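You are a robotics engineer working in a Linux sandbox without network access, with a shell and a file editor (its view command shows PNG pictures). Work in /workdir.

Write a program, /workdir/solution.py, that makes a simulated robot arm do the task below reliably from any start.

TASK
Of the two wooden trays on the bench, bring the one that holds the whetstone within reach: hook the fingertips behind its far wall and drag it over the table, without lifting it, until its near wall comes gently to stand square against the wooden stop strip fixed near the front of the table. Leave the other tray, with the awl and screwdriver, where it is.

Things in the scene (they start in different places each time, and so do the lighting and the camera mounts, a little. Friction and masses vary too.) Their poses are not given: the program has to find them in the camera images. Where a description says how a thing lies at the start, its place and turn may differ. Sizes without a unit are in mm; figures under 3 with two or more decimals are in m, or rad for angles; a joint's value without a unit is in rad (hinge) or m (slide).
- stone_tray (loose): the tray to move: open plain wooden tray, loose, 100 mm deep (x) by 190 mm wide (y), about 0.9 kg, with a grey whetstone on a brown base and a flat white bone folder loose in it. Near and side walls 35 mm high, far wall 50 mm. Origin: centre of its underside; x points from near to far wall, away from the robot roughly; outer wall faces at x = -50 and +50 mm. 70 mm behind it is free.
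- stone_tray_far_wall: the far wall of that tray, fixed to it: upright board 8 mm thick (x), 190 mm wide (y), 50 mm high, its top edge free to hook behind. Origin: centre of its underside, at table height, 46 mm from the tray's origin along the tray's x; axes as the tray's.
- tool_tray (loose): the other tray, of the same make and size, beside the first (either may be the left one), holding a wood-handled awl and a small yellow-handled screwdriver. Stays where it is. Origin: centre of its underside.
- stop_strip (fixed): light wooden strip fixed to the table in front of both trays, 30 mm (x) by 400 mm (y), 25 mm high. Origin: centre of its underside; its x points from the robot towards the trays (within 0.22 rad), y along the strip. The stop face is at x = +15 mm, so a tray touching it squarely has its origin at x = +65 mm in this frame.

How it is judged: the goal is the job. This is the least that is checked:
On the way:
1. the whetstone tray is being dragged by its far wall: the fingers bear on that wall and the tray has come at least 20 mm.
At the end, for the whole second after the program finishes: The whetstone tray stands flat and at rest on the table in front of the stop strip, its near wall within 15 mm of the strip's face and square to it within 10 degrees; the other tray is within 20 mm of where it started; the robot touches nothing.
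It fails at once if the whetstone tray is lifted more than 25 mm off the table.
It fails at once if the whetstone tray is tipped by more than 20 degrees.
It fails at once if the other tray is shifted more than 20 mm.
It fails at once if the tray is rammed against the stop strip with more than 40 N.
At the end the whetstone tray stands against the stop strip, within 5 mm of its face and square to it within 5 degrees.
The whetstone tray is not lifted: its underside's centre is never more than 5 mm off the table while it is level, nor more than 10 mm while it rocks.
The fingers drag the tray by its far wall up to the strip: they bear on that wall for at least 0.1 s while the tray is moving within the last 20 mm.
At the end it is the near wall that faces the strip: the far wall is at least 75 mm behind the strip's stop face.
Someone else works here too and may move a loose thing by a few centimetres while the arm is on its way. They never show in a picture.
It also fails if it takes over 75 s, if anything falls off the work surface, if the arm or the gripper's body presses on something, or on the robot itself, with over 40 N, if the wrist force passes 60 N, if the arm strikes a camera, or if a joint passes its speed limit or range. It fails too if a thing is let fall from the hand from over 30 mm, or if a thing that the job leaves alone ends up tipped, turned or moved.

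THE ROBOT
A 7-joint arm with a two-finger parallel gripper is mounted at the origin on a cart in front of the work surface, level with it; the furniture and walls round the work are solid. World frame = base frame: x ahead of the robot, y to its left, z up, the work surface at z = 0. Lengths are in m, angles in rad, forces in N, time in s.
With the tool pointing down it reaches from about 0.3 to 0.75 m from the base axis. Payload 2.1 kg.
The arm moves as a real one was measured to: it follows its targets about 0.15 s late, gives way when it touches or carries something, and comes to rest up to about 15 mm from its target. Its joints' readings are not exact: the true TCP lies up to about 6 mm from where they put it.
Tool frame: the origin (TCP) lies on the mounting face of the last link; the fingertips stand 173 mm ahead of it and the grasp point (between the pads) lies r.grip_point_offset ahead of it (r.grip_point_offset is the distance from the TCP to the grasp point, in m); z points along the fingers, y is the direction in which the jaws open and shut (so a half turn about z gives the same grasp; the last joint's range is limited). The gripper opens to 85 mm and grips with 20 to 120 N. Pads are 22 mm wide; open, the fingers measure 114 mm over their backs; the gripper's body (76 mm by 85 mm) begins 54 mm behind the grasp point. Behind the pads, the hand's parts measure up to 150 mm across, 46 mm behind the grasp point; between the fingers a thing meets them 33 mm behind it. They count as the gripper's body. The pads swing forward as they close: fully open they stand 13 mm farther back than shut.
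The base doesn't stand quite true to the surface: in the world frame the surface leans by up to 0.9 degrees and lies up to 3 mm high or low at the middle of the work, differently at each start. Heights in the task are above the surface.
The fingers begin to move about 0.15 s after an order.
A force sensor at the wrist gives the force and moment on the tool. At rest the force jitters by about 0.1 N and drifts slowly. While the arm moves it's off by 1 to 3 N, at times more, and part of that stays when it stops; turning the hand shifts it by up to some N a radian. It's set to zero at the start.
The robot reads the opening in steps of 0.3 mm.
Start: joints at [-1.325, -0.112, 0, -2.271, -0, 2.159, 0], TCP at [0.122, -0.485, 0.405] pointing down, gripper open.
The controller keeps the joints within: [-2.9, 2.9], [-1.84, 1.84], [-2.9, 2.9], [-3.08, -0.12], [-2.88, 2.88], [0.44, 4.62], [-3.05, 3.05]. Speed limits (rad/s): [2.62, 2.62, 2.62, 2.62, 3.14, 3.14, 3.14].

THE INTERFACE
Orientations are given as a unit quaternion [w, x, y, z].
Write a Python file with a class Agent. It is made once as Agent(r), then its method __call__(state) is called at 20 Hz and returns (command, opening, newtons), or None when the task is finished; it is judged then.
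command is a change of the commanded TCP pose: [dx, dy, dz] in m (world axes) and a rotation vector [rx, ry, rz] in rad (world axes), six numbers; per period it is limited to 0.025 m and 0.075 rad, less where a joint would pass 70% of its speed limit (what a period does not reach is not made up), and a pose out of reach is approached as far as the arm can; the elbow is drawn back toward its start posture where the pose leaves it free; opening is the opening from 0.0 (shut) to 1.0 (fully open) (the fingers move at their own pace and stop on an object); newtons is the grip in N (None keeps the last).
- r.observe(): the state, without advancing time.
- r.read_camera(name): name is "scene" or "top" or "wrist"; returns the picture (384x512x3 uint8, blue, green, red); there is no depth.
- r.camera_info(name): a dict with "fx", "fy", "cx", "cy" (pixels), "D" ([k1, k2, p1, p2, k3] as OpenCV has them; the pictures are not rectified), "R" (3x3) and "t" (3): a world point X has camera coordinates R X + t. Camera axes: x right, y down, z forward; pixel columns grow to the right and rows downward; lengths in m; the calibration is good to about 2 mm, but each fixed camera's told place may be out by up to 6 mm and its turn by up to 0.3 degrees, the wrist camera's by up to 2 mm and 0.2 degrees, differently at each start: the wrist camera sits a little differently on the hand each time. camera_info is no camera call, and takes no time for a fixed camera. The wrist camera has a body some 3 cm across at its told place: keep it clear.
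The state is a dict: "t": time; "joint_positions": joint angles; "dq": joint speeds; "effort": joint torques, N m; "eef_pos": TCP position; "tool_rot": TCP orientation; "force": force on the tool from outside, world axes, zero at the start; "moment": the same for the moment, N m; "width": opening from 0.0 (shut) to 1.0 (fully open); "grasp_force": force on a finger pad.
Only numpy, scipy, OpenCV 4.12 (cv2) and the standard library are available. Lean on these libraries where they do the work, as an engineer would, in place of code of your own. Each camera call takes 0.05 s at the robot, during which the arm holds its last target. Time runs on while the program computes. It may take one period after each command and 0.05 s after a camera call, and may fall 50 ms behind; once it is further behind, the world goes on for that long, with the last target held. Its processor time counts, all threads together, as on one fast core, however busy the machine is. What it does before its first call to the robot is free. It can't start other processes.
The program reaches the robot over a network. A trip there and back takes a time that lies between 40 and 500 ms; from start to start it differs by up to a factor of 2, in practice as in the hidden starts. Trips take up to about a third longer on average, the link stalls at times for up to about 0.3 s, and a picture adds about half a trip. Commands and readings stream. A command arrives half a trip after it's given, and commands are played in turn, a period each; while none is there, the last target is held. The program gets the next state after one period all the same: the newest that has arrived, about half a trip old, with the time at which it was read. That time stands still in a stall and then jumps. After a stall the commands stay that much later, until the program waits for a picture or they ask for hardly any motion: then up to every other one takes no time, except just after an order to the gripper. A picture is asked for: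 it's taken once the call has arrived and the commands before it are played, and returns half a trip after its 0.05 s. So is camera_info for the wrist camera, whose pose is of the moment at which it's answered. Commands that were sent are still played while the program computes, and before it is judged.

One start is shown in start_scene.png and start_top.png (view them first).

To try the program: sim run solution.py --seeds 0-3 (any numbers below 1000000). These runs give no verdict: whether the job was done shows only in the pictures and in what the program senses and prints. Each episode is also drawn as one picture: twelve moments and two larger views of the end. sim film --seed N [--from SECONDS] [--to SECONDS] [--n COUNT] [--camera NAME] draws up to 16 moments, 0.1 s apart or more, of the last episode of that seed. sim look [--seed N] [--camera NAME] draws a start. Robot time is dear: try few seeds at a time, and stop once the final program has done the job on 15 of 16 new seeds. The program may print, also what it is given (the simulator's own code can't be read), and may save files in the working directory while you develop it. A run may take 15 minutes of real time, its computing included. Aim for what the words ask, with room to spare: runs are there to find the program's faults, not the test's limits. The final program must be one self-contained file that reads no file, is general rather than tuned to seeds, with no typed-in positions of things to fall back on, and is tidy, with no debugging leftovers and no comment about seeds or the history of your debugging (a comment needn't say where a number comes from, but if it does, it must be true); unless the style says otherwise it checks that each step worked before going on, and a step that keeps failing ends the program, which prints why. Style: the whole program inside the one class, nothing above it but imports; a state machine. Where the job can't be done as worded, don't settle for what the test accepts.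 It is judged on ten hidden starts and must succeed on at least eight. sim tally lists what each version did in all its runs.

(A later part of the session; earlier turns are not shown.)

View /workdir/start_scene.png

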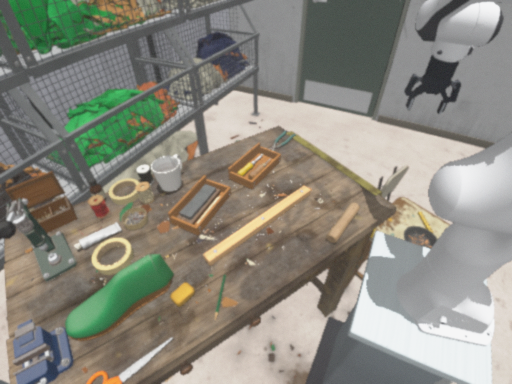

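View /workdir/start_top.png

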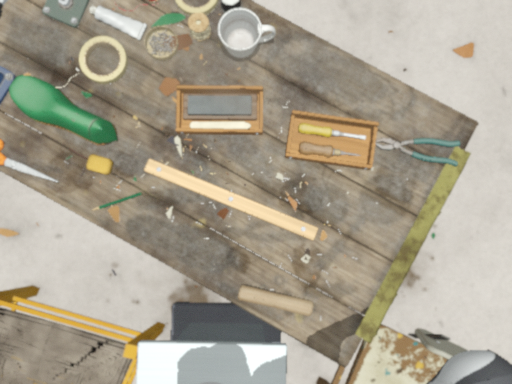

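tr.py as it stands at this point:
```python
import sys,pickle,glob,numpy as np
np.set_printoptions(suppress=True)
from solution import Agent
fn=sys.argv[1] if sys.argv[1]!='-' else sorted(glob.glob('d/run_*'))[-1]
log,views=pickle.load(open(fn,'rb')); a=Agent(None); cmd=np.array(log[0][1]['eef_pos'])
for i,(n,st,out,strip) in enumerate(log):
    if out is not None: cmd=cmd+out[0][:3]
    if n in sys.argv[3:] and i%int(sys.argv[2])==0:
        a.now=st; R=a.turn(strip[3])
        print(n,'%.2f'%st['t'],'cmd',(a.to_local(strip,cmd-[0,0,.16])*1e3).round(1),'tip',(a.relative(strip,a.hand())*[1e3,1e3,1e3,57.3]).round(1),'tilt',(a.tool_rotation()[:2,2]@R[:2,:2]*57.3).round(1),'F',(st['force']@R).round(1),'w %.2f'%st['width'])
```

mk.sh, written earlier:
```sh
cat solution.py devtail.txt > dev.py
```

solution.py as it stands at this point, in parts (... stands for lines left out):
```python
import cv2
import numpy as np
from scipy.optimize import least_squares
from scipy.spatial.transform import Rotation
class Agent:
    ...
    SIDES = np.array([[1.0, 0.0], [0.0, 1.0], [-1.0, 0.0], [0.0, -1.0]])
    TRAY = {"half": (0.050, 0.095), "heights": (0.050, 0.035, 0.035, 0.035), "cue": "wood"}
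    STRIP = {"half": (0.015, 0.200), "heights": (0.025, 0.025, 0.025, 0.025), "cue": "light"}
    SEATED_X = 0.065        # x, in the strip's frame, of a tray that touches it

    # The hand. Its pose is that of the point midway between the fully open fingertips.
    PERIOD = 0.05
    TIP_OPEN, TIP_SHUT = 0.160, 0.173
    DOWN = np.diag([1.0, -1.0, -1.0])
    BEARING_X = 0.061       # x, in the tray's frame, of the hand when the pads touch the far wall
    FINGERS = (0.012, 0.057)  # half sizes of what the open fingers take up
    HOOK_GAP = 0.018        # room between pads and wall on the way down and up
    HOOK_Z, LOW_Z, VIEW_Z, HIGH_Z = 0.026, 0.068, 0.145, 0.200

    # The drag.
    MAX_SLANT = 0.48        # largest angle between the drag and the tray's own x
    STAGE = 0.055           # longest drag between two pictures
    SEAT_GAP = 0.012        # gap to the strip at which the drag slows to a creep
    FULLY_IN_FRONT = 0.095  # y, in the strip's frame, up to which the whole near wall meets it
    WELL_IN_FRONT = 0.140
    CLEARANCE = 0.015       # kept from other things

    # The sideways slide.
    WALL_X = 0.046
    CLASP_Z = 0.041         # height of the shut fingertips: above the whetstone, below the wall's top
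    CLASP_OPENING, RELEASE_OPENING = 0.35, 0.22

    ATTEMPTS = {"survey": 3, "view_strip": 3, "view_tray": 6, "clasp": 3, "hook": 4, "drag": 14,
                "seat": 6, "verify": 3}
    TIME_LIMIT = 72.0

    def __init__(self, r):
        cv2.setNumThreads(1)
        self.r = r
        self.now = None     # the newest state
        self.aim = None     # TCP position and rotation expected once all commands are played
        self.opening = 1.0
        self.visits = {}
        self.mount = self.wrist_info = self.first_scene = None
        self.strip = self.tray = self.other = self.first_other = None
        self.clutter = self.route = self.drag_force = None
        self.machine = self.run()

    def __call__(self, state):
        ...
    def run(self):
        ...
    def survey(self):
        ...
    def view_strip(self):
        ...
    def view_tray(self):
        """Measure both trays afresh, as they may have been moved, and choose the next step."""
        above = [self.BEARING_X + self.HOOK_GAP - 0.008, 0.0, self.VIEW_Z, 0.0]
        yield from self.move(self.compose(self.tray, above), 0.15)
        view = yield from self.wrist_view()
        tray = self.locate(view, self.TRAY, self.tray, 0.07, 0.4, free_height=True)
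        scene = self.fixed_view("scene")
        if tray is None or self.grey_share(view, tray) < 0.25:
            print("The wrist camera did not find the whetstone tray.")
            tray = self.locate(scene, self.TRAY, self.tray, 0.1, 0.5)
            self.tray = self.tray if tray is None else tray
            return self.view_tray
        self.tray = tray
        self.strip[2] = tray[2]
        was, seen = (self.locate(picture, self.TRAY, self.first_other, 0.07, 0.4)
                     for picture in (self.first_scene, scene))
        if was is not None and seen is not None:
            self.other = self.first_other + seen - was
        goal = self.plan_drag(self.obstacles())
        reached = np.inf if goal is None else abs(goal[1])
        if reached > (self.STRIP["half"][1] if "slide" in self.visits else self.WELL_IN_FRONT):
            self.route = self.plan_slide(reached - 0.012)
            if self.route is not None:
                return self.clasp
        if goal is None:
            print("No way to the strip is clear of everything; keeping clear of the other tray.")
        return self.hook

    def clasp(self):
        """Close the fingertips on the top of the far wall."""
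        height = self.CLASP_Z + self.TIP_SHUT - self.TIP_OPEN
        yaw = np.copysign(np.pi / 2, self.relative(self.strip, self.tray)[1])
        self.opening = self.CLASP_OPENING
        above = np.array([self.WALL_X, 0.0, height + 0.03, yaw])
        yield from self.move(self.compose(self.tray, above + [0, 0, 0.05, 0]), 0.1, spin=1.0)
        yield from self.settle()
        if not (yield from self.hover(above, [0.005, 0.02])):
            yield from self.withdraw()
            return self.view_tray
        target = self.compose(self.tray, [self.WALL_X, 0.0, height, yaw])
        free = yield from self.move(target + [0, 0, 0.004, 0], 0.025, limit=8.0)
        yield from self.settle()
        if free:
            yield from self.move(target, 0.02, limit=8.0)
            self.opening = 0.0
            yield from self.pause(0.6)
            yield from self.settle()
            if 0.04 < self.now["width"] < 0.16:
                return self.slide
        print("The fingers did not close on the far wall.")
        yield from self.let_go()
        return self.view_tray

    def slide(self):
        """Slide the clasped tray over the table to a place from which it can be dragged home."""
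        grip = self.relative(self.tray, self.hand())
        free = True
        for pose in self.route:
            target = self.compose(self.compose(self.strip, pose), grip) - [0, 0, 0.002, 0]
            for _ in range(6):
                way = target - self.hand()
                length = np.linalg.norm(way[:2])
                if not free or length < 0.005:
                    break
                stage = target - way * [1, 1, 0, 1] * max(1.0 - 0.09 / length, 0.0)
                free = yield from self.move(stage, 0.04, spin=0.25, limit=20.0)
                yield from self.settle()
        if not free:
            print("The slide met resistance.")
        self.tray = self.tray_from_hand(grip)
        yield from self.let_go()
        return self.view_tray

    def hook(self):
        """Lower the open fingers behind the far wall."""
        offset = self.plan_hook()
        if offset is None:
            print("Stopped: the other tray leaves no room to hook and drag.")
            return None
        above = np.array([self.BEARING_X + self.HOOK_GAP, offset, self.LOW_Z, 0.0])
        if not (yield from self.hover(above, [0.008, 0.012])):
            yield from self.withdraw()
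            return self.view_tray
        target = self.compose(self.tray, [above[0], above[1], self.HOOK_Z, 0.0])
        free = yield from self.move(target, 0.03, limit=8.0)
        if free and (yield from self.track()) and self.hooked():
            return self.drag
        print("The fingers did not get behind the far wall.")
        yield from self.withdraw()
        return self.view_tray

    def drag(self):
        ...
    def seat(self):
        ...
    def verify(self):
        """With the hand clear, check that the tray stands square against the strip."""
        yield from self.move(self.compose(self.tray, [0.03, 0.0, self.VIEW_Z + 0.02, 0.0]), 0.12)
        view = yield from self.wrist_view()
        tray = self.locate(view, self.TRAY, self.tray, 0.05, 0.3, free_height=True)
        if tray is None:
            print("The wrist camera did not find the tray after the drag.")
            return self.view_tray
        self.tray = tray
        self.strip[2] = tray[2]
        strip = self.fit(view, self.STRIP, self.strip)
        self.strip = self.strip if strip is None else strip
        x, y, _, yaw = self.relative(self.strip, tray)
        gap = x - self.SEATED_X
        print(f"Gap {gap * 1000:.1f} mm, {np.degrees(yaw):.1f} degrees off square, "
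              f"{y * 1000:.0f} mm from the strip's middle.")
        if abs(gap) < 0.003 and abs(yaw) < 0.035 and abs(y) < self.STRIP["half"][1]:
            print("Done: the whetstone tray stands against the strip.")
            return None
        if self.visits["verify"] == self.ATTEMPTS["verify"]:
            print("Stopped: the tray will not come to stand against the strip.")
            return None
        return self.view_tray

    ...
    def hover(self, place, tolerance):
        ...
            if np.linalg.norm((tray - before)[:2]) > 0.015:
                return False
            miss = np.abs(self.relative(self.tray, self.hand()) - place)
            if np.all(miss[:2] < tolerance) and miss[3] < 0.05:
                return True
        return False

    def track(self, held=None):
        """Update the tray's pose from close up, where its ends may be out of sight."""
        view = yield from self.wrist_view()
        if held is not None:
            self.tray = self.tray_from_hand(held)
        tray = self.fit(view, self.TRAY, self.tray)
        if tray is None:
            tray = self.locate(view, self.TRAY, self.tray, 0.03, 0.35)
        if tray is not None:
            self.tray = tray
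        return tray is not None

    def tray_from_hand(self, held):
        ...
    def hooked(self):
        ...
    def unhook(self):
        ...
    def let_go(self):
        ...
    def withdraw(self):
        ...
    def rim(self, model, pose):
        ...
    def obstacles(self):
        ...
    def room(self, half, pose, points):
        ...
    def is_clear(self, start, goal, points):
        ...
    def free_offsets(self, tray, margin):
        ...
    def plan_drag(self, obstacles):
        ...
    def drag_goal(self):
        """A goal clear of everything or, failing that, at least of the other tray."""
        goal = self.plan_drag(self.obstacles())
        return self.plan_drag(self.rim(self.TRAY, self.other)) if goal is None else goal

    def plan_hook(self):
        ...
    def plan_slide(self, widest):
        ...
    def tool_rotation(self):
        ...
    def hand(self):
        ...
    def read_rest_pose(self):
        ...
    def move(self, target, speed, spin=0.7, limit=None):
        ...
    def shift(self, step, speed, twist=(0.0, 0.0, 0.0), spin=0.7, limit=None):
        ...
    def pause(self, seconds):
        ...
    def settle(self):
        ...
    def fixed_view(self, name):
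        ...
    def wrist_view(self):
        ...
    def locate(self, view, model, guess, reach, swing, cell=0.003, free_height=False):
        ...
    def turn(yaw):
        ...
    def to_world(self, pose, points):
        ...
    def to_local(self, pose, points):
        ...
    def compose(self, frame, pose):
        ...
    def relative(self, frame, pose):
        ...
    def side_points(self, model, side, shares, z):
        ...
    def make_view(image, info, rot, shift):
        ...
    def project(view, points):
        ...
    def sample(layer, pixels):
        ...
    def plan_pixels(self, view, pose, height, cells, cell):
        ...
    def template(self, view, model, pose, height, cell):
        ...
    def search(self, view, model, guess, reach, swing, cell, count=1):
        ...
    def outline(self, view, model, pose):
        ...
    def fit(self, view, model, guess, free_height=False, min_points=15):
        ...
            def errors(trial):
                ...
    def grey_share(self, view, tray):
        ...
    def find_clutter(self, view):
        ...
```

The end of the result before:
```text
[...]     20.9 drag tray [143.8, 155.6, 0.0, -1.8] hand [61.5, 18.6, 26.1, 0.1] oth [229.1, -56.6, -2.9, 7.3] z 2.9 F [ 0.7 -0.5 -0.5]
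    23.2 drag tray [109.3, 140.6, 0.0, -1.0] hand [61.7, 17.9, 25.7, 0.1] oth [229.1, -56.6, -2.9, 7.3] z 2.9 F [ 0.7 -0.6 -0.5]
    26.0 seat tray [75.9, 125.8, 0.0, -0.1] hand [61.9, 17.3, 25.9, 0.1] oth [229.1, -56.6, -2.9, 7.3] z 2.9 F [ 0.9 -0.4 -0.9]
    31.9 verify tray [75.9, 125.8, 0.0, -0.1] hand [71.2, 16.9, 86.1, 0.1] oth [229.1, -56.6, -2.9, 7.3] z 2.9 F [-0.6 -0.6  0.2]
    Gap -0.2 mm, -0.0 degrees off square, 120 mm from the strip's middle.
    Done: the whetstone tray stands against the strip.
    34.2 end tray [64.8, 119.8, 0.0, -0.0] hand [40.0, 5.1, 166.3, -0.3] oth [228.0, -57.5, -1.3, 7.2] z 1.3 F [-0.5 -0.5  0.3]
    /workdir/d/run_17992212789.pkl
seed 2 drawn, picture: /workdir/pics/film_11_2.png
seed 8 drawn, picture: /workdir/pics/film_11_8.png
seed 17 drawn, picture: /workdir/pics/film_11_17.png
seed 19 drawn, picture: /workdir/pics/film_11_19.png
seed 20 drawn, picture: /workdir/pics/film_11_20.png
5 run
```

```bash
cd /workdir; python3 tr.py d/run_17992212666.pkl 8 slide; echo; python3 tr.py d/run_17992212736.pkl 6 slide;  echo; python3 tr.py d/run_17992212183.pkl 5 seat; sim film --seed 19 --from 16 --to 34 --n 12 --camera wrist
```

View /workdir/pics/film_11_20.png

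```text
slide 18.07 cmd [153.9 279.6  50.9] tip [163.  283.1  54.2  99.8] tilt [0.  0.1] F [-4.4 -2.5  5.5] w 0.07
slide 18.47 cmd [139.6 273.1  49.9] tip [162.9 283.   54.   99.4] tilt [-0.1  0.2] F [-0.9 -0.7  5.5] w 0.07
slide 18.88 cmd [139.2 272.9  49.9] tip [158.3 279.1  53.8  95.1] tilt [0.7 0.4] F [3.3 0.4 6.2] w 0.07
slide 19.71 cmd [127.1 269.1  48.3] tip [149.6 274.8  53.7  91.9] tilt [0.8 0.3] F [2.8 0.2 5.8] w 0.07
slide 20.11 cmd [127.1 268.6  48.3] tip [145.6 273.3  53.6  91. ] tilt [0.6 0.3] F [4.1 0.3 6.7] w 0.07
slide 20.89 cmd [127.1 253.2  48.1] tip [136.9 271.   53.5  89.8] tilt [0.3 0.2] F [3.5 0.4 6.4] w 0.07
slide 21.31 cmd [127.2 237.3  47.9] tip [135.7 268.3  53.4  89.4] tilt [0.2 0.2] F [1.8 3.6 6.9] w 0.07
slide 21.71 cmd [127.3 221.4  47.7] tip [132.7 253.8  53.2  88.2] tilt [-0.  -0.1] F [0.3 4.1 7. ] w 0.07
slide 22.11 cmd [127.3 205.4  47.4] tip [131.9 237.5  53.   88. ] tilt [-0.2 -0.1] F [-0.2  4.1  7. ] w 0.07
slide 22.51 cmd [127.4 189.5  47.2] tip [131.7 221.4  52.8  88. ] tilt [-0.2 -0.1] F [-0.3  3.9  7.3] w 0.07
slide 22.91 cmd [127.4 179.6  47. ] tip [131.6 205.4  52.6  88. ] tilt [-0.3 -0.2] F [-0.5  4.   7.5] w 0.07
slide 23.72 cmd [127.5 175.5  47. ] tip [131.5 186.   52.4  88.1] tilt [-0.4 -0.2] F [0.2 3.2 7.6] w 0.07
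slide 24.12 cmd [127.6 159.4  47. ] tip [131.4 186.   52.4  88.1] tilt [-0.4 -0.2] F [0.3 3.3 7.6] w 0.07
slide 24.52 cmd [127.7 143.4  47. ] tip [131.6 175.4  52.3  88.1] tilt [-0.4 -0.2] F [-0.6  4.2  7.4] w 0.07
slide 24.92 cmd [127.8 127.3  46.9] tip [131.7 159.4  52.1  88.3] tilt [-0.4 -0.2] F [-0.4  4.5  7.9] w 0.07
slide 25.32 cmd [127.9 111.2  46.9] tip [131.8 142.8  51.9  88.4] tilt [-0.4 -0.1] F [-0.3  4.4  7.3] w 0.07
slide 25.73 cmd [128.   95.1  46.8] tip [131.9 126.6  51.8  88.6] tilt [-0.4 -0.1] F [-0.2  3.8  7.5] w 0.07
slide 26.12 cmd [128.   89.1  46.8] tip [132.1 110.5  51.6  88.7] tilt [-0.4 -0.1] F [-0.7  4.1  7.4] w 0.07
slide 26.93 cmd [128.1  81.   46.9] tip [132.2  95.2  51.4  88.9] tilt [-0.4 -0. ] F [-0.2  3.1  7.5] w 0.07
slide 27.32 cmd [128.4  65.   47. ] tip [132.2  95.   51.4  88.9] tilt [-0.4 -0. ] F [-0.4  4.4  7.5] w 0.07
slide 27.71 cmd [128.6  49.   47.2] tip [132.5  80.7  51.3  89. ] tilt [-0.4 -0. ] F [-0.1  3.9  7.2] w 0.07
slide 28.13 cmd [128.9  33.   47.3] tip [132.6  64.1  51.1  89.2] tilt [-0.4 -0. ] F [0.1 3.6 6.9] w 0.07
slide 28.51 cmd [129.1  17.   47.4] tip [132.8  48.9  51.   89.3] tilt [-0.4  0. ] F [-0.5  3.8  6.5] w 0.07
slide 28.91 cmd [129.3   1.   47.6] tip [133.   32.7  50.8  89.5] tilt [-0.4  0. ] F [-0.7  4.   6.7] w 0.07
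slide 29.32 cmd [129.4  -1.   47.6] tip [133.2  15.8  50.7  89.6] tilt [-0.4  0. ] F [-0.4  4.   6. ] w 0.07
slide 30.16 cmd [129.9 -13.2  48.3] tip [133.    4.   50.6  89.8] tilt [-0.4  0.1] F [-0.2  2.5  5.5] w 0.07
slide 30.54 cmd [130.6 -29.   49.2] tip [133.    2.5  50.6  89.8] tilt [-0.4  0.1] F [-0.2  3.8  4.4] w 0.07
slide 30.95 cmd [130.7 -29.5  49.2] tip [132.2 -16.7  50.5  89.9] tilt [-0.3  0.1] F [-0.2  2.1  1.7] w 0.07
slide 31.75 cmd [130.7 -29.5  49.2] tip [131.6 -25.8  50.4  90. ] tilt [-0.3  0.1] F [-0.2  1.4  1. ] w 0.07
slide 32.17 cmd [130.7 -29.5  59.5] tip [130.6 -27.4  49.7  90.1] tilt [-0.4  0.1] F [ 0.  -0.2 -0. ] w 0.22
slide 32.57 cmd [130.7 -29.5  89.9] tip [130.6 -27.4  49.7  90.1] tilt [-0.4  0.1] F [-0.1 -0.1  0.1] w 0.22
slide 32.96 cmd [130.7 -29.5  90.5] tip [138.7 -28.4  69.5  90. ] tilt [ 1.3 -0. ] F [-0.1  0.9 -0.4] w 0.22

slide 19.34 cmd [271.7 283.4  52.3] tip [267.8 281.1  54.6 101.6] tilt [0.1 0.1] F [0.9 3.5 1.1] w 0.07
slide 20.21 cmd [266.4 273.3  52. ] tip [267.9 281.1  54.5 101.6] tilt [0.1 0.1] F [-0.2  3.2  2.9] w 0.07
slide 20.51 cmd [260.9 262.6  51.7] tip [267.9 281.1  54.5 101.6] tilt [0.1 0.1] F [-0.3  3.1  2.9] w 0.07
slide 20.80 cmd [255.4 252.   51.5] tip [268.2 280.1  54.4 101.3] tilt [0.  0.2] F [1.1 6.3 3. ] w 0.07
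slide 21.10 cmd [249.9 241.4  51.2] tip [269.1 274.5  54.3 100.5] tilt [0.2 0.3] F [2.1 7.3 5.6] w 0.07
slide 21.40 cmd [244.4 230.8  50.9] tip [266.  263.4  54.3  99.8] tilt [0.5 0.1] F [3.5 6.7 5.6] w 0.07
slide 21.71 cmd [238.9 220.2  50.7] tip [260.7 252.4  54.3  99.1] tilt [0.5 0. ] F [3.  6.7 5.7] w 0.07
slide 22.01 cmd [233.4 209.5  50.4] tip [255.4 241.6  54.3  98.5] tilt [0.5 0. ] F [4.1 6.8 6.1] w 0.07
slide 22.31 cmd [230.6 204.2  50.3] tip [249.9 231.   54.3  97.8] tilt [0.5 0. ] F [4.1 6.7 6.1] w 0.07
slide 22.61 cmd [230.4 203.8  50.3] tip [244.5 220.3  54.2  97.1] tilt [0.5 0. ] F [4.1 6.8 6.8] w 0.07
slide 23.49 cmd [224.8 193.9  50.1] tip [238.3 209.   54.3  96.5] tilt [0.6 0. ] F [4.1 5.9 6.4] w 0.07
slide 23.78 cmd [218.9 183.6  49.8] tip [238.3 209.   54.3  96.5] tilt [0.6 0. ] F [4.1 5.9 6.5] w 0.07
slide 24.08 cmd [213.  173.3  49.6] tip [236.3 205.3  54.2  96.2] tilt [0.6 0. ] F [4.  6.7 7.2] w 0.07
slide 24.38 cmd [207.2 162.9  49.4] tip [230.3 193.9  54.2  95.6] tilt [0.5 0. ] F [3.6 6.8 6.8] w 0.07
slide 24.69 cmd [201.3 152.6  49.1] tip [224.1 183.3  54.2  95. ] tilt [0.4 0. ] F [4.1 6.5 7. ] w 0.07
slide 24.99 cmd [195.4 142.3  48.9] tip [218.3 173.3  54.2  94.5] tilt [0.4 0. ] F [4.6 7.4 7.8] w 0.07
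slide 25.27 cmd [189.6 132.   48.7] tip [212.8 163.8  54.2  94. ] tilt [0.3 0. ] F [4.8 7.3 8. ] w 0.07
slide 25.58 cmd [186.6 126.8  48.6] tip [206.7 153.2  54.2  93.4] tilt [0.2 0. ] F [4.3 6.8 7.7] w 0.07
slide 25.88 cmd [186.4 126.4  48.5] tip [200.7 142.9  54.2  92.8] tilt [0.2 0. ] F [4.5 6.7 8.1] w 0.07
slide 26.85 cmd [180.2 116.4  48.1] tip [194.  131.6  54.2  92.2] tilt [0.2 0.1] F [4.8 6.  7.8] w 0.07
slide 27.14 cmd [173.8 106.   47.6] tip [194.  131.6  54.2  92.2] tilt [0.2 0.1] F [4.9 5.9 7.8] w 0.07
slide 27.45 cmd [167.4  95.6  47.1] tip [191.4 127.   54.2  91.9] tilt [0.2 0.1] F [4.3 7.4 8.6] w 0.07
slide 27.75 cmd [164.2  90.4  46.9] tip [184.8 115.6  54.2  91.2] tilt [0.1 0.1] F [4.2 7.2 9.2] w 0.07
slide 28.03 cmd [164.2  90.4  46.9] tip [178.9 106.1  54.2  90.7] tilt [0.1 0.1] F [4.7 7.2 9.5] w 0.07
slide 28.89 cmd [164.2  90.4  46.9] tip [172.2  95.5  54.2  90. ] tilt [0.1 0.1] F [4.9 6.1 9.6] w 0.07
slide 29.20 cmd [164.2  90.4  47.4] tip [172.2  95.5  54.2  90. ] tilt [0.1 0.1] F [4.6 6.1 9.5] w 0.07
slide 29.49 cmd [164.2  90.4  68.8] tip [170.1  93.8  52.6  90. ] tilt [0.1 0.1] F [4.5 5.8 7.2] w 0.22
slide 29.80 cmd [164.2  90.4  86.8] tip [170.1  93.8  52.6  90. ] tilt [0.1 0.1] F [4.8 5.7 7.1] w 0.22
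slide 30.10 cmd [164.2  90.4  86.8] tip [170.2  93.2  54.1  90. ] tilt [0.2 0.1] F [ 2.5  3.9 -0.6] w 0.22

seat 18.44 cmd [132.9 121.6  30.2] tip [139.  123.3  25.7   0. ] tilt [-0.  -0.2] F [ 1.2  1.1 -1. ] w 1.00
seat 19.26 cmd [130.1 121.5  30.2] tip [138.1 123.1  25.9   0.1] tilt [ 0.  -0.2] F [ 1.3  0.8 -1. ] w 1.00
seat 19.52 cmd [127.1 121.5  30.2] tip [138.1 123.1  25.9   0.1] tilt [ 0.  -0.2] F [ 1.6  0.9 -1. ] w 1.00
seat 19.77 cmd [124.  121.4  30.2] tip [136.7 123.   25.9   0.1] tilt [ 0.1 -0.2] F [ 1.9  0.9 -0.7] w 1.00
seat 20.01 cmd [121.  121.3  30.2] tip [133.9 122.7  25.9   0.1] tilt [ 0.  -0.1] F [ 1.7  0.6 -1. ] w 1.00
seat 20.26 cmd [118.  121.2  30.2] tip [130.9 122.5  25.9   0.1] tilt [ 0.  -0.1] F [ 1.7  0.8 -0.8] w 1.00
seat 20.52 cmd [115.  121.1  30.2] tip [127.8 122.2  25.9   0.1] tilt [ 0.  -0.1] F [ 1.6  0.6 -1.1] w 1.00
seat 20.75 cmd [112.1 121.1  30.3] tip [125.  122.   25.9   0.1] tilt [-0. -0.] F [ 1.6  0.9 -0.8] w 1.00
seat 21.02 cmd [112.  121.1  30.3] tip [121.9 121.7  25.9   0. ] tilt [-0. -0.] F [ 2.5  1.8 -0.8] w 1.00
seat 21.62 cmd [114.5 121.1  30.3] tip [121.5 122.   26.1   0.3] tilt [0.6 0.2] F [ 4.   1.9 -1.6] w 1.00
seat 21.87 cmd [127.2 121.1  30.3] tip [121.5 122.   26.1   0.3] tilt [0.6 0.2] F [ 4.   1.8 -1.6] w 1.00
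seat 22.12 cmd [139.3 121.2  30.3] tip [121.5 122.   26.1   0.3] tilt [0.6 0.2] F [ 3.7  1.7 -1.5] w 1.00
seat 22.37 cmd [140.  121.2  30.3] tip [124.8 122.4  29.    0.3] tilt [0.9 0.2] F [ 0.2  0.4 -0.2] w 1.00
seat 22.98 cmd [140.  121.2  32.9] tip [139.7 122.2  31.3   0.1] tilt [1.6 0.2] F [-0.2  0.6  0.1] w 1.00
seat 23.22 cmd [140.  121.2  52.8] tip [140.  122.2  31.8   0.1] tilt [1.6 0.2] F [-0.3  0.7  0.3] w 1.00
seat 23.48 cmd [140.  121.2  73.4] tip [140.6 122.3  32.4   0.1] tilt [1.6 0.2] F [-0.5  0.5 -0.1] w 1.00
seat 23.72 cmd [140.  121.2  91.3] tip [146.3 123.   43.    0.1] tilt [1.9 0.3] F [-0.   0.4 -0. ] w 1.00
seat 23.98 cmd [140.  121.2  91.9] tip [147.8 123.   67.1   0.1] tilt [1.9 0.2] F [-0.5  0.2 -0.1] w 1.00
picture: /workdir/pics/part_0_19.png
```

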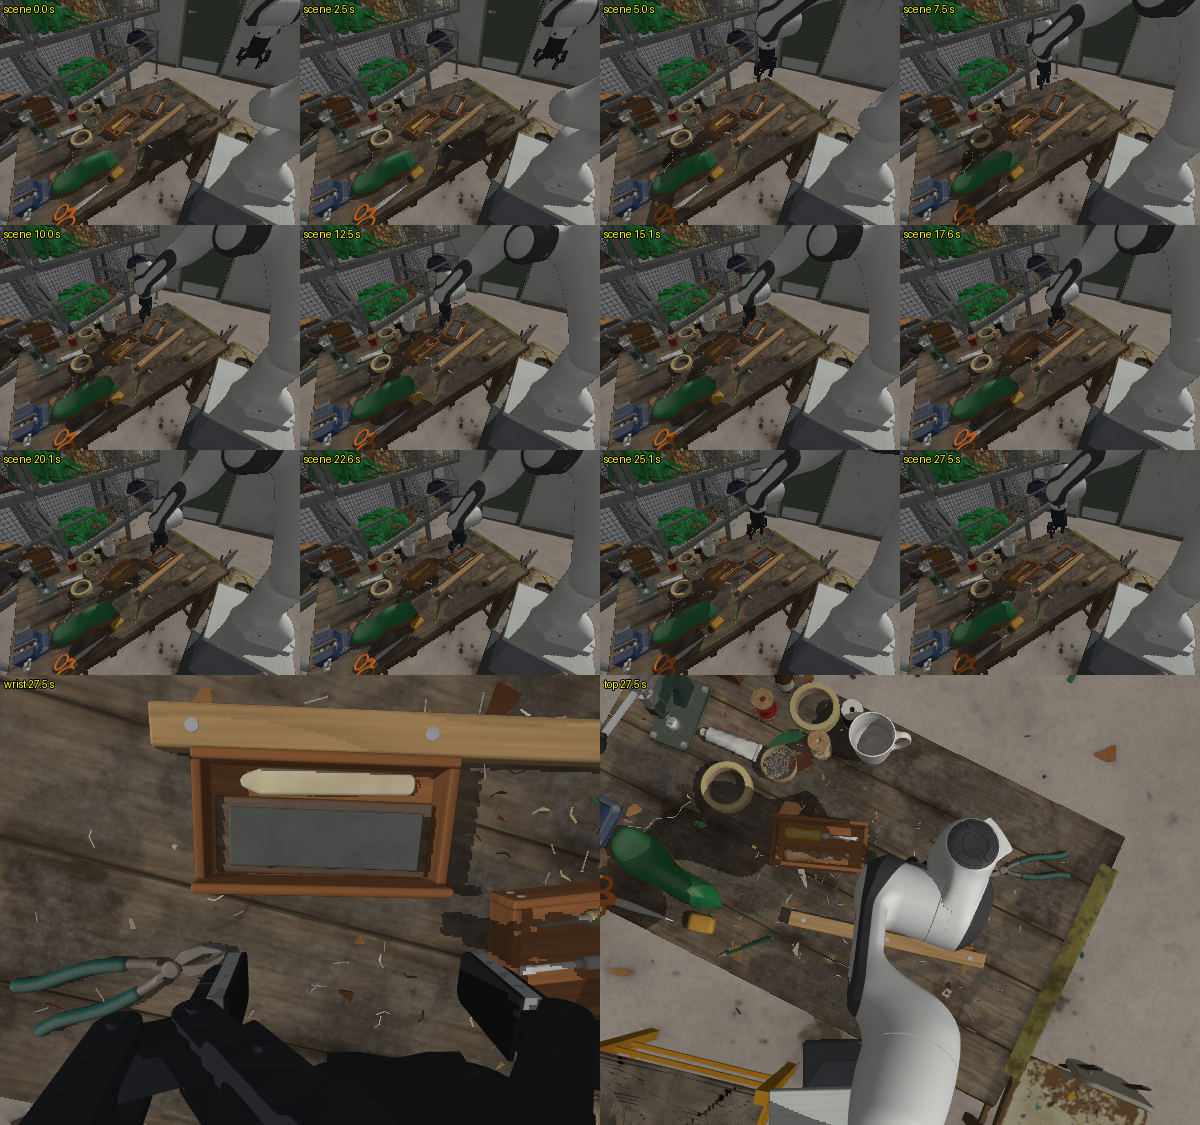

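```bash
cd /workdir; cat > t6.py <<'E'
import sys,pickle,glob,numpy as np,cv2
from solution import Agent
a=Agent(None); ims=[]
for fn in sys.argv[1:]:
  log,views=pickle.load(open(fn,'rb')); strip=log[-1][3]; mid=a.compose(strip,[.15,0,0,np.pi/2]); row=[]
  W=[w for w in views if 300<w['info']['fx']<400]; top=[w for w in views if w['info']['fx']>500][0]
  for w in (top,W[0],W[1],W[-1]):
    v=a.make_view(w['image'],w['info'],w['R'],w['t']); im=a.sample(w['image'],a.plan_pixels(v,mid,.008,(240,130),.0016)).copy()
    im[::40,:]=im[::40,:]//2+100; im[:,::40]=im[:,::40]//2+100; row.append(im)
  ims.append(np.hstack(row))
cv2.imwrite('m.png',np.vstack(ims))
E
python3 t6.py d/run_17992212163.pkl d/run_17992203432.pkl d/run_17992212183.pkl d/run_17992212736.pkl d/run_17992212789.pkl
```

View /workdir/m.png

View /workdir/pics/part_0_19.png

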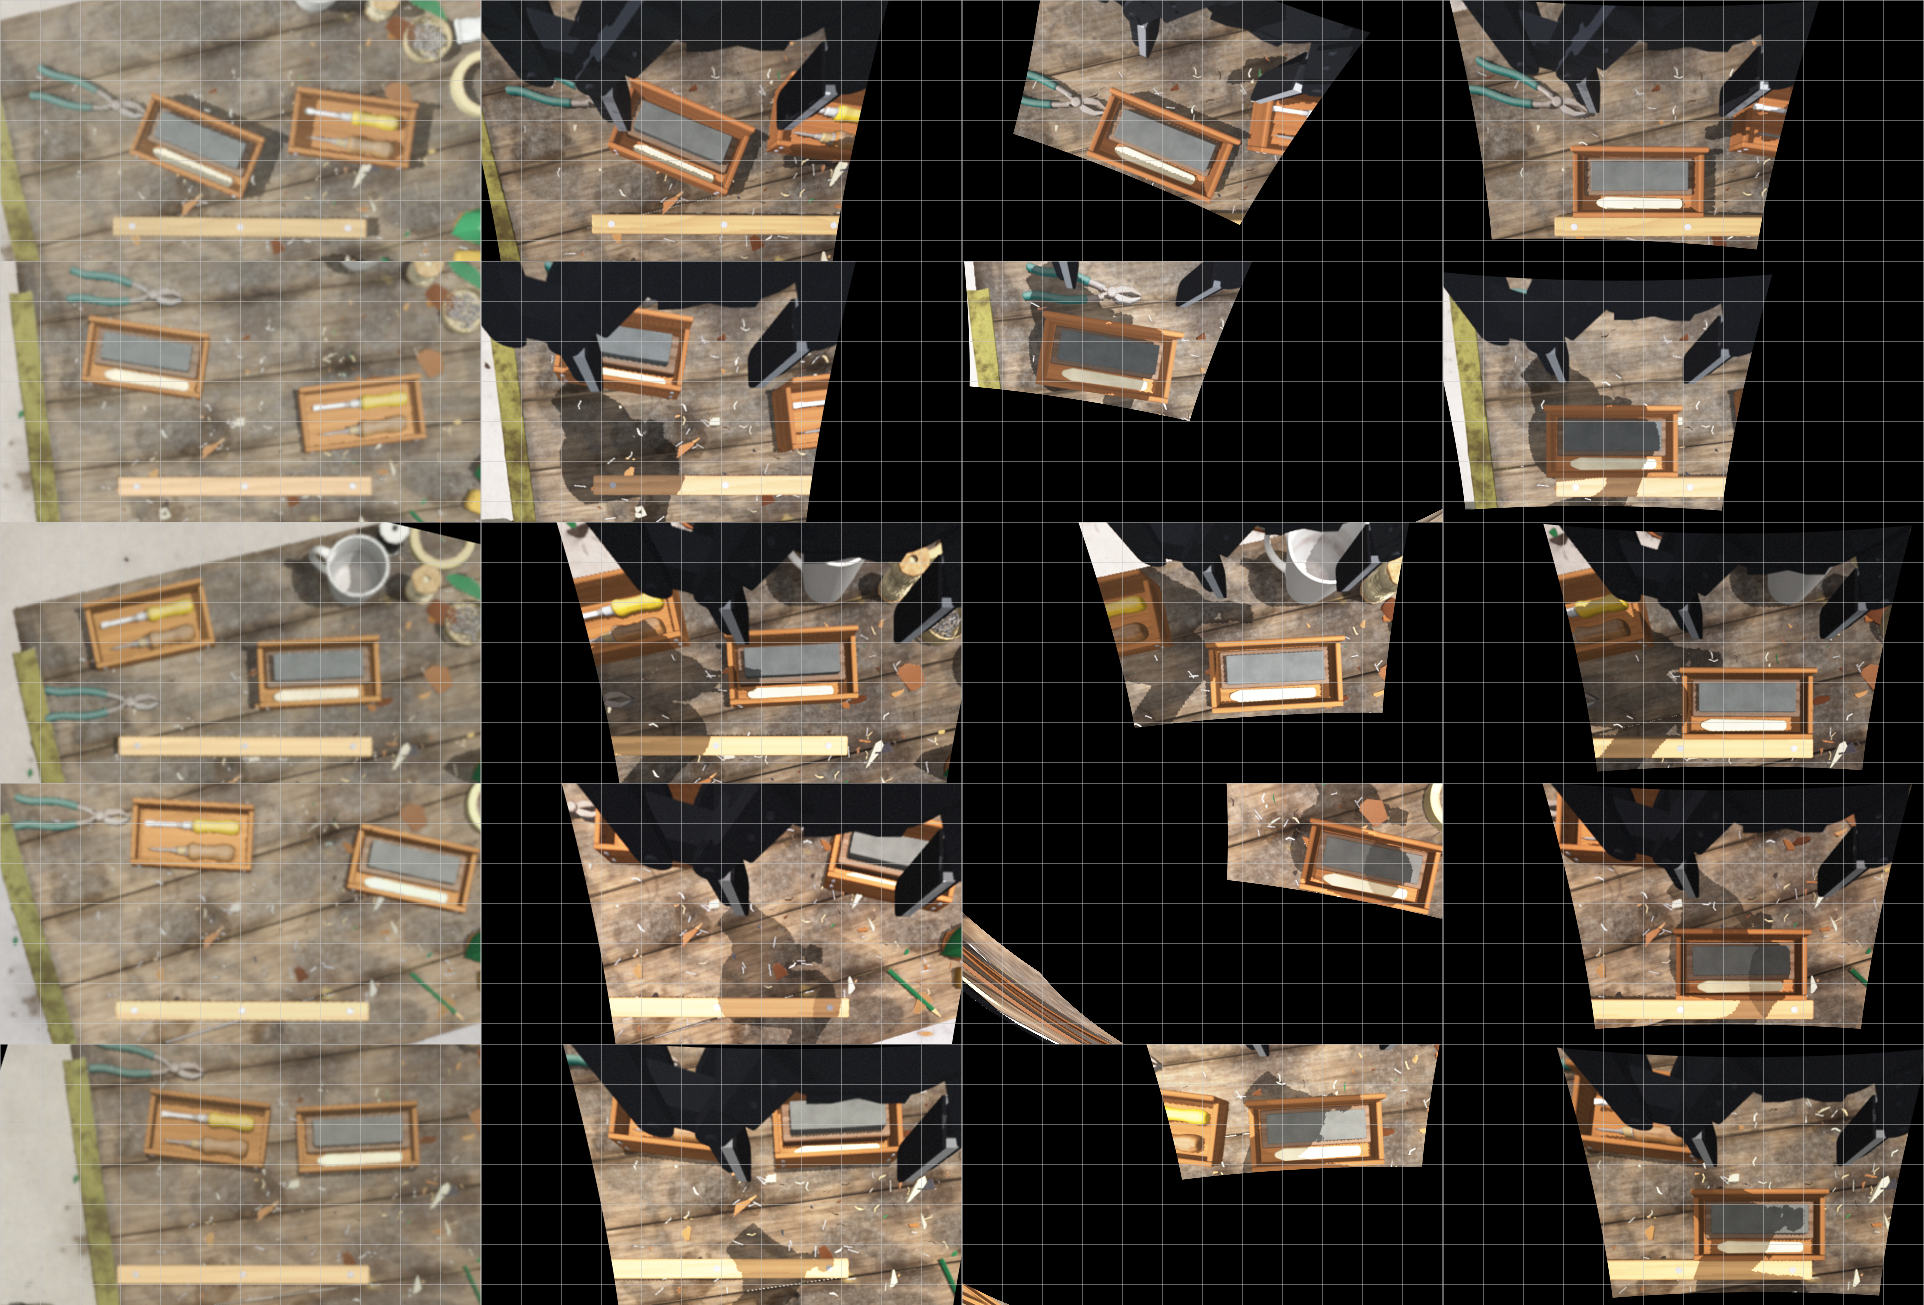

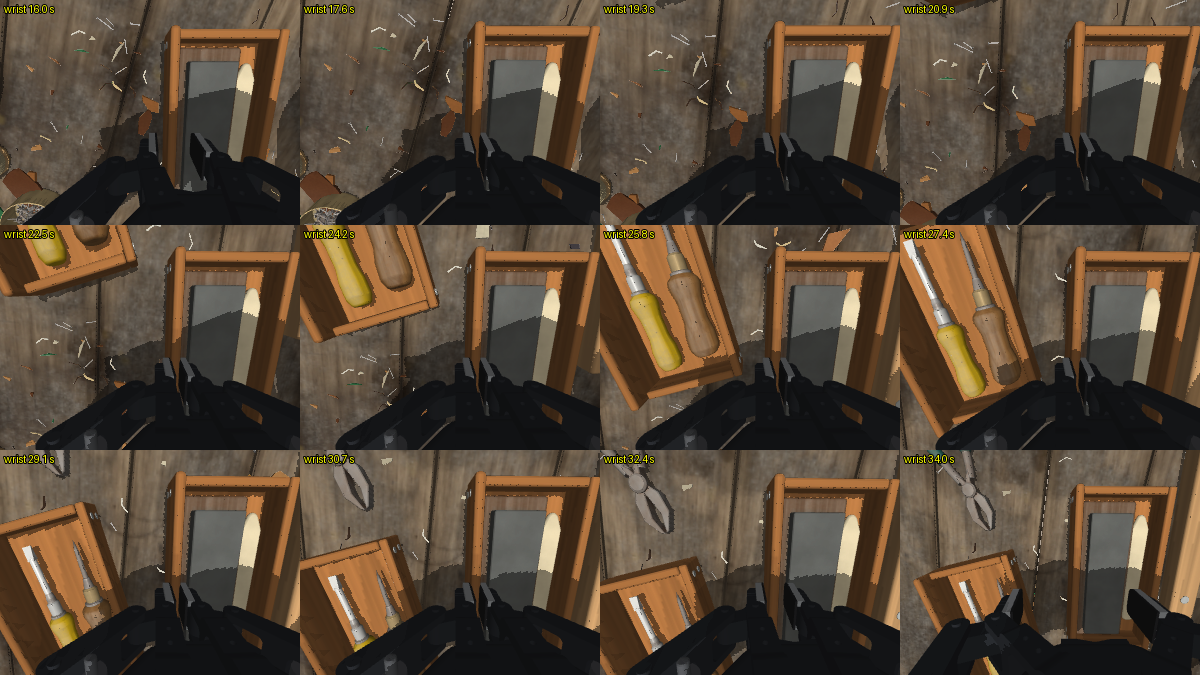

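```bash
cd /workdir; cat > t7.py <<'E'
import sys,pickle,glob,numpy as np
from solution import Agent
a=Agent(None)
for fn in sys.argv[1:] or sorted(glob.glob('d/run_*'))[2:]:
  log,views=pickle.load(open(fn,'rb')); td=[st['t'] for n,st,o,s in log if n=='drag'][0]
  w=[w for w in views if w['time']<=td+.01][-1]; T=w['fits'][-1][2]; P=[];Z=[]
  for n,st,o,s in log:
    a.now=st
    if n=='hook' and st['t']<=td: P.append(a.relative(T,a.hand())*1e3)
    if n=='drag': Z.append(a.relative(T,a.hand())[2]*1e3)
  P=np.array(P); lo=P[P[:,2]<55]; mid=P[P[:,2]<100]
  print(fn,'gap below wall top %.1f..%.1f'%(lo[:,0].min()-61,lo[:,0].max()-61),'below 100: max %.1f'%(mid[:,0].max()-61),'min z %.1f'%min(Z))
E
python3 t7.py
python3 - <<'E'
s=open('solution.py').read()
def rep(a,b):
    global s
    assert s.count(a)==1,(a,s.count(a)); s=s.replace(a,b)
def between(a,b,new):
    global s
    i=s.index(a); j=s.index(b,i); s=s[:i]+new+s[j:]
rep("HOOK_GAP = 0.018 ","HOOK_GAP = 0.014 ")
rep("[0.008, 0.012]","[0.007, 0.012]")
rep("self.BEARING_X + self.HOOK_GAP - 0.008,","self.BEARING_X + self.HOOK_GAP - 0.004,")
between("        was, seen = (","        goal = self.plan_drag(self.obstacles())\n        reached","        self.update_other(scene)\n")
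rep("""    def track(self""",'''    def update_other(self, scene):
        """Shift the other tray by as much as it has moved between two scene pictures."""
        was, seen = (self.locate(view, self.TRAY, self.first_other, 0.07, 0.4)
                     for view in (self.first_scene, scene))
        if was is not None and seen is not None:
            self.other = self.first_other + seen - was

    def track(self''')
rep("""self.hooked():
            return self.drag
""","""self.hooked():
            self.update_other(self.fixed_view("scene"))
            return self.drag
""")
rep("self.route = self.drag_force = None","self.route = None\n        self.free_force = self.drag_force = None")
rep("""        target = self.compose(self.tray, [self.WALL_X, 0.0, height, yaw])
""","""        self.free_force = np.array(self.now["force"])
        target = self.compose(self.tray, [self.WALL_X, 0.0, height, yaw])
""")
rep("""            target = self.compose(self.compose(self.strip, pose), grip) - [0, 0, 0.002, 0]
""","""            target = self.compose(self.compose(self.strip, pose), grip)
""")
rep("""                stage = target - way * [1, 1, 0, 1] * max(1.0 - 0.09 / length, 0.0)
""","""                stage = self.hand() + way * [1, 1, 0, 1] * min(0.09 / length, 1.0)
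                pressing = self.now["force"][2] - self.free_force[2]
                stage[2] += np.clip((pressing - self.HOLD_DOWN) * 0.0007, -0.003, 0.001)
""")
rep("""    CLASP_OPENING,""","""    HOLD_DOWN = 6.0         # force that keeps the clasped tray on the table
    CLASP_OPENING,""")
rep("""        if self.visits["verify"] == self.ATTEMPTS["verify"]:
            print("Stopped: the tray will not come to stand against the strip.")
""","""        if self.now["t"] > self.TIME_LIMIT - self.RETRY_TIME:
            print("Stopped: the tray is not against the strip, and no time is left to try again.")
""")
rep("    TIME_LIMIT = 72.0\n","    TIME_LIMIT, RETRY_TIME = 72.0, 24.0\n")
open('solution.py','w').write(s)
d=open('devtail.txt').read()
open('fault.txt','w').write('''
Dev=Agent
class Agent(Dev):
    def view_tray(s):
        if s.visits['view_tray']==1:
            s.tray=s.compose(s.tray,[.03,-.035,0,.15]); print('FAULT before view')
        return (yield from Dev.view_tray(s))
    def hover(s,place,tol):
        if s.visits['hook']==1:
            s.tray=s.compose(s.tray,[.02,.035,0,-.15]); print('FAULT before hover')
        ok=yield from Dev.hover(s,place,tol)
        if s.visits['hook']==2:
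            s.tray=s.compose(s.tray,[-.03,.0,0,0]); print('FAULT before descent')
            yield from s.move(s.compose(s.tray,place),.1); yield from s.settle()
        return ok
''')
E
sh mk.sh; cat dev.py fault.txt > fault.py; sim run fault.py --seeds 5; sim run dev.py --seeds 18
```

```text
d/run_17992208456.pkl gap below wall top 12.5..16.6 below 100: max 16.6 min z 16.2
d/run_17992208904.pkl gap below wall top 10.9..14.5 below 100: max 14.5 min z 15.3
d/run_17992209357.pkl gap below wall top 13.5..17.1 below 100: max 17.1 min z 12.9
d/run_17992212163.pkl gap below wall top 14.3..16.4 below 100: max 16.4 min z 19.2
d/run_17992212183.pkl gap below wall top 13.6..16.7 below 100: max 16.7 min z 19.4
d/run_17992212666.pkl gap below wall top 15.9..16.7 below 100: max 16.7 min z 18.2
d/run_17992212736.pkl gap below wall top 16.0..16.3 below 100: max 16.6 min z 18.2
d/run_17992212789.pkl gap below wall top 14.1..16.2 below 100: max 16.2 min z 19.2
seed 5: ran (45.44 s, 0.45 s of it while the program computed)
  peaks (forces smoothed over 0.04 s; joint_speed as a share of its limit): {'wrist_N': 20.96, 'joint_speed': 0.2}
  printed:
    1.4 view_strip tray [116.7, 99.3, -0.0, 13.0] hand [-408.1, -518.5, 244.3, -74.6] oth [203.2, -126.5, -0.0, 7.9] z -0.0 F [-0.1 -0.   0. ]
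    FAULT before view
    5.8 view_tray tray [153.8, 71.9, -0.0, 21.6] hand [-74.7, 63.4, 230.8, -21.3] oth [203.2, -126.5, -0.0, 7.9] z -0.0 F [-0.4 -1.5 -0.1]
    FAULT before hover
    8.4 hook tray [127.3, 137.9, 0.0, 4.5] hand [91.3, -46.8, 144.0, 15.8] oth [203.0, -126.1, 1.0, 8.1] z -1.0 F [-0.5 -1.4  0.1]
    12.4 view_tray tray [114.8, 102.8, 0.0, 13.0] hand [97.8, -5.0, 92.3, -7.0] oth [203.0, -126.1, 1.0, 8.1] z -1.0 F [-0.4 -1.2 -0.1]
    14.2 hook tray [115.4, 101.6, 0.0, 12.9] hand [68.4, -0.4, 144.8, -1.2] oth [203.0, -126.3, 0.6, 8.3] z -0.6 F [-0.3 -1.3  0.1]
    FAULT before descent
    The fingers did not get behind the far wall.
    22.3 view_tray tray [85.3, 96.0, 0.0, 12.9] hand [80.8, -24.5, 93.3, -0.0] oth [203.0, -126.3, 0.6, 8.3] z -0.6 F [-0.6 -0.8 -0.1]
    24.1 hook tray [115.4, 101.5, 0.0, 12.9] hand [38.6, 0.3, 147.7, 1.4] oth [203.1, -126.3, 0.7, 8.0] z -0.7 F [-0.7 -1.7 -0.1]
    31.0 drag tray [114.2, 103.4, 0.0, 13.1] hand [75.5, -25.2, 26.2, -0.1] oth [202.9, -126.4, 0.7, 7.9] z -0.7 F [-0.6 -1.2  0. ]
    35.4 seat tray [85.8, 98.1, 0.0, 1.3] hand [61.6, -26.5, 18.3, 0.2] oth [202.9, -126.4, 0.7, 7.9] z -0.7 F [ 1.  -1.6 -1.3]
    41.9 verify tray [85.8, 98.1, 0.0, 1.3] hand [59.5, -22.8, 89.6, -2.0] oth [202.9, -126.4, 0.7, 7.9] z -0.7 F [-0.7 -1.1  0. ]
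    Gap 0.2 mm, -0.4 degrees off square, 96 mm from the strip's middle.
    Done: the whetstone tray stands against the strip.
    43.9 end tray [65.2, 95.8, 0.0, -0.4] hand [50.6, 2.1, 165.0, 1.6] oth [202.9, -126.4, 1.2, 7.9] z -1.2 F [-0.7 -1.1  0. ]
    /workdir/d/run_17992214765.pkl
seed 5 drawn, picture: /workdir/pics/film_12_5.png
1 run
seed 18: ran (53.74 s, 0.4 s of it while the program computed)
  peaks (forces smoothed over 0.04 s; joint_speed as a share of its limit): {'wrist_N': 7.16, 'joint_speed': 0.31}
  printed:
    1.9 view_strip tray [116.8, 219.4, -0.0, 24.2] hand [-497.0, -556.5, 244.3, -79.7] oth [245.8, -71.8, -0.0, 12.8] z -0.0 F [-0.   0.   0.1]
    6.7 view_tray tray [116.8, 219.4, -0.0, 24.2] hand [-91.1, -58.8, 230.7, -23.6] oth [245.8, -71.8, -0.0, 12.8] z -0.0 F [ 0.1 -1.2  0.1]
    9.6 clasp tray [115.9, 219.9, 0.0, 24.4] hand [76.6, -2.7, 138.6, -1.3] oth [245.9, -72.0, -4.1, 13.0] z 4.1 F [ 0.4 -1.5  0.5]
    19.4 slide tray [111.1, 223.9, 0.0, 23.5] hand [45.4, -0.1, 54.8, 89.9] oth [245.9, -72.0, -4.1, 13.0] z 4.1 F [-0.4 -1.6  3.4]
    27.4 view_tray tray [100.7, 94.4, 0.0, 0.0] hand [45.5, -2.0, 83.0, 89.5] oth [245.9, -72.0, -4.1, 13.0] z 4.1 F [ 1.6 -1.5 -0.4]
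    31.3 hook tray [103.3, 91.8, 0.0, -0.3] hand [69.1, 1.5, 145.0, 0.6] oth [244.9, -70.7, -2.6, 13.7] z 2.6 F [-0.1 -1.3 -0.1]
    39.0 drag tray [102.3, 93.2, 0.0, -0.1] hand [74.7, 2.3, 26.5, -0.8] oth [244.9, -70.7, -2.6, 13.7] z 2.6 F [ 0.1 -1.3  0.1]
    43.0 seat tray [88.3, 93.1, 0.0, 0.1] hand [58.7, 3.6, 18.5, 0.2] oth [244.9, -70.7, -2.6, 13.7] z 2.6 F [ 1.1 -1.5 -1.2]
    49.8 verify tray [88.3, 93.1, 0.0, 0.1] hand [57.7, 7.9, 86.7, -0.3] oth [244.9, -70.7, -2.6, 13.7] z 2.6 F [ 0.2 -1.3 -0.1]
    Gap -0.9 mm, 0.1 degrees off square, 91 mm from the strip's middle.
    Done: the whetstone tray stands against the strip.
    52.1 end tray [64.1, 90.9, 0.0, 0.1] hand [54.1, 1.8, 165.2, -0.2] oth [244.9, -70.7, -2.0, 13.7] z 2.0 F [-0.1 -1.1 -0.2]
    /workdir/d/run_17992215888.pkl
seed 18 drawn, picture: /workdir/pics/film_13_18.png
1 run
```

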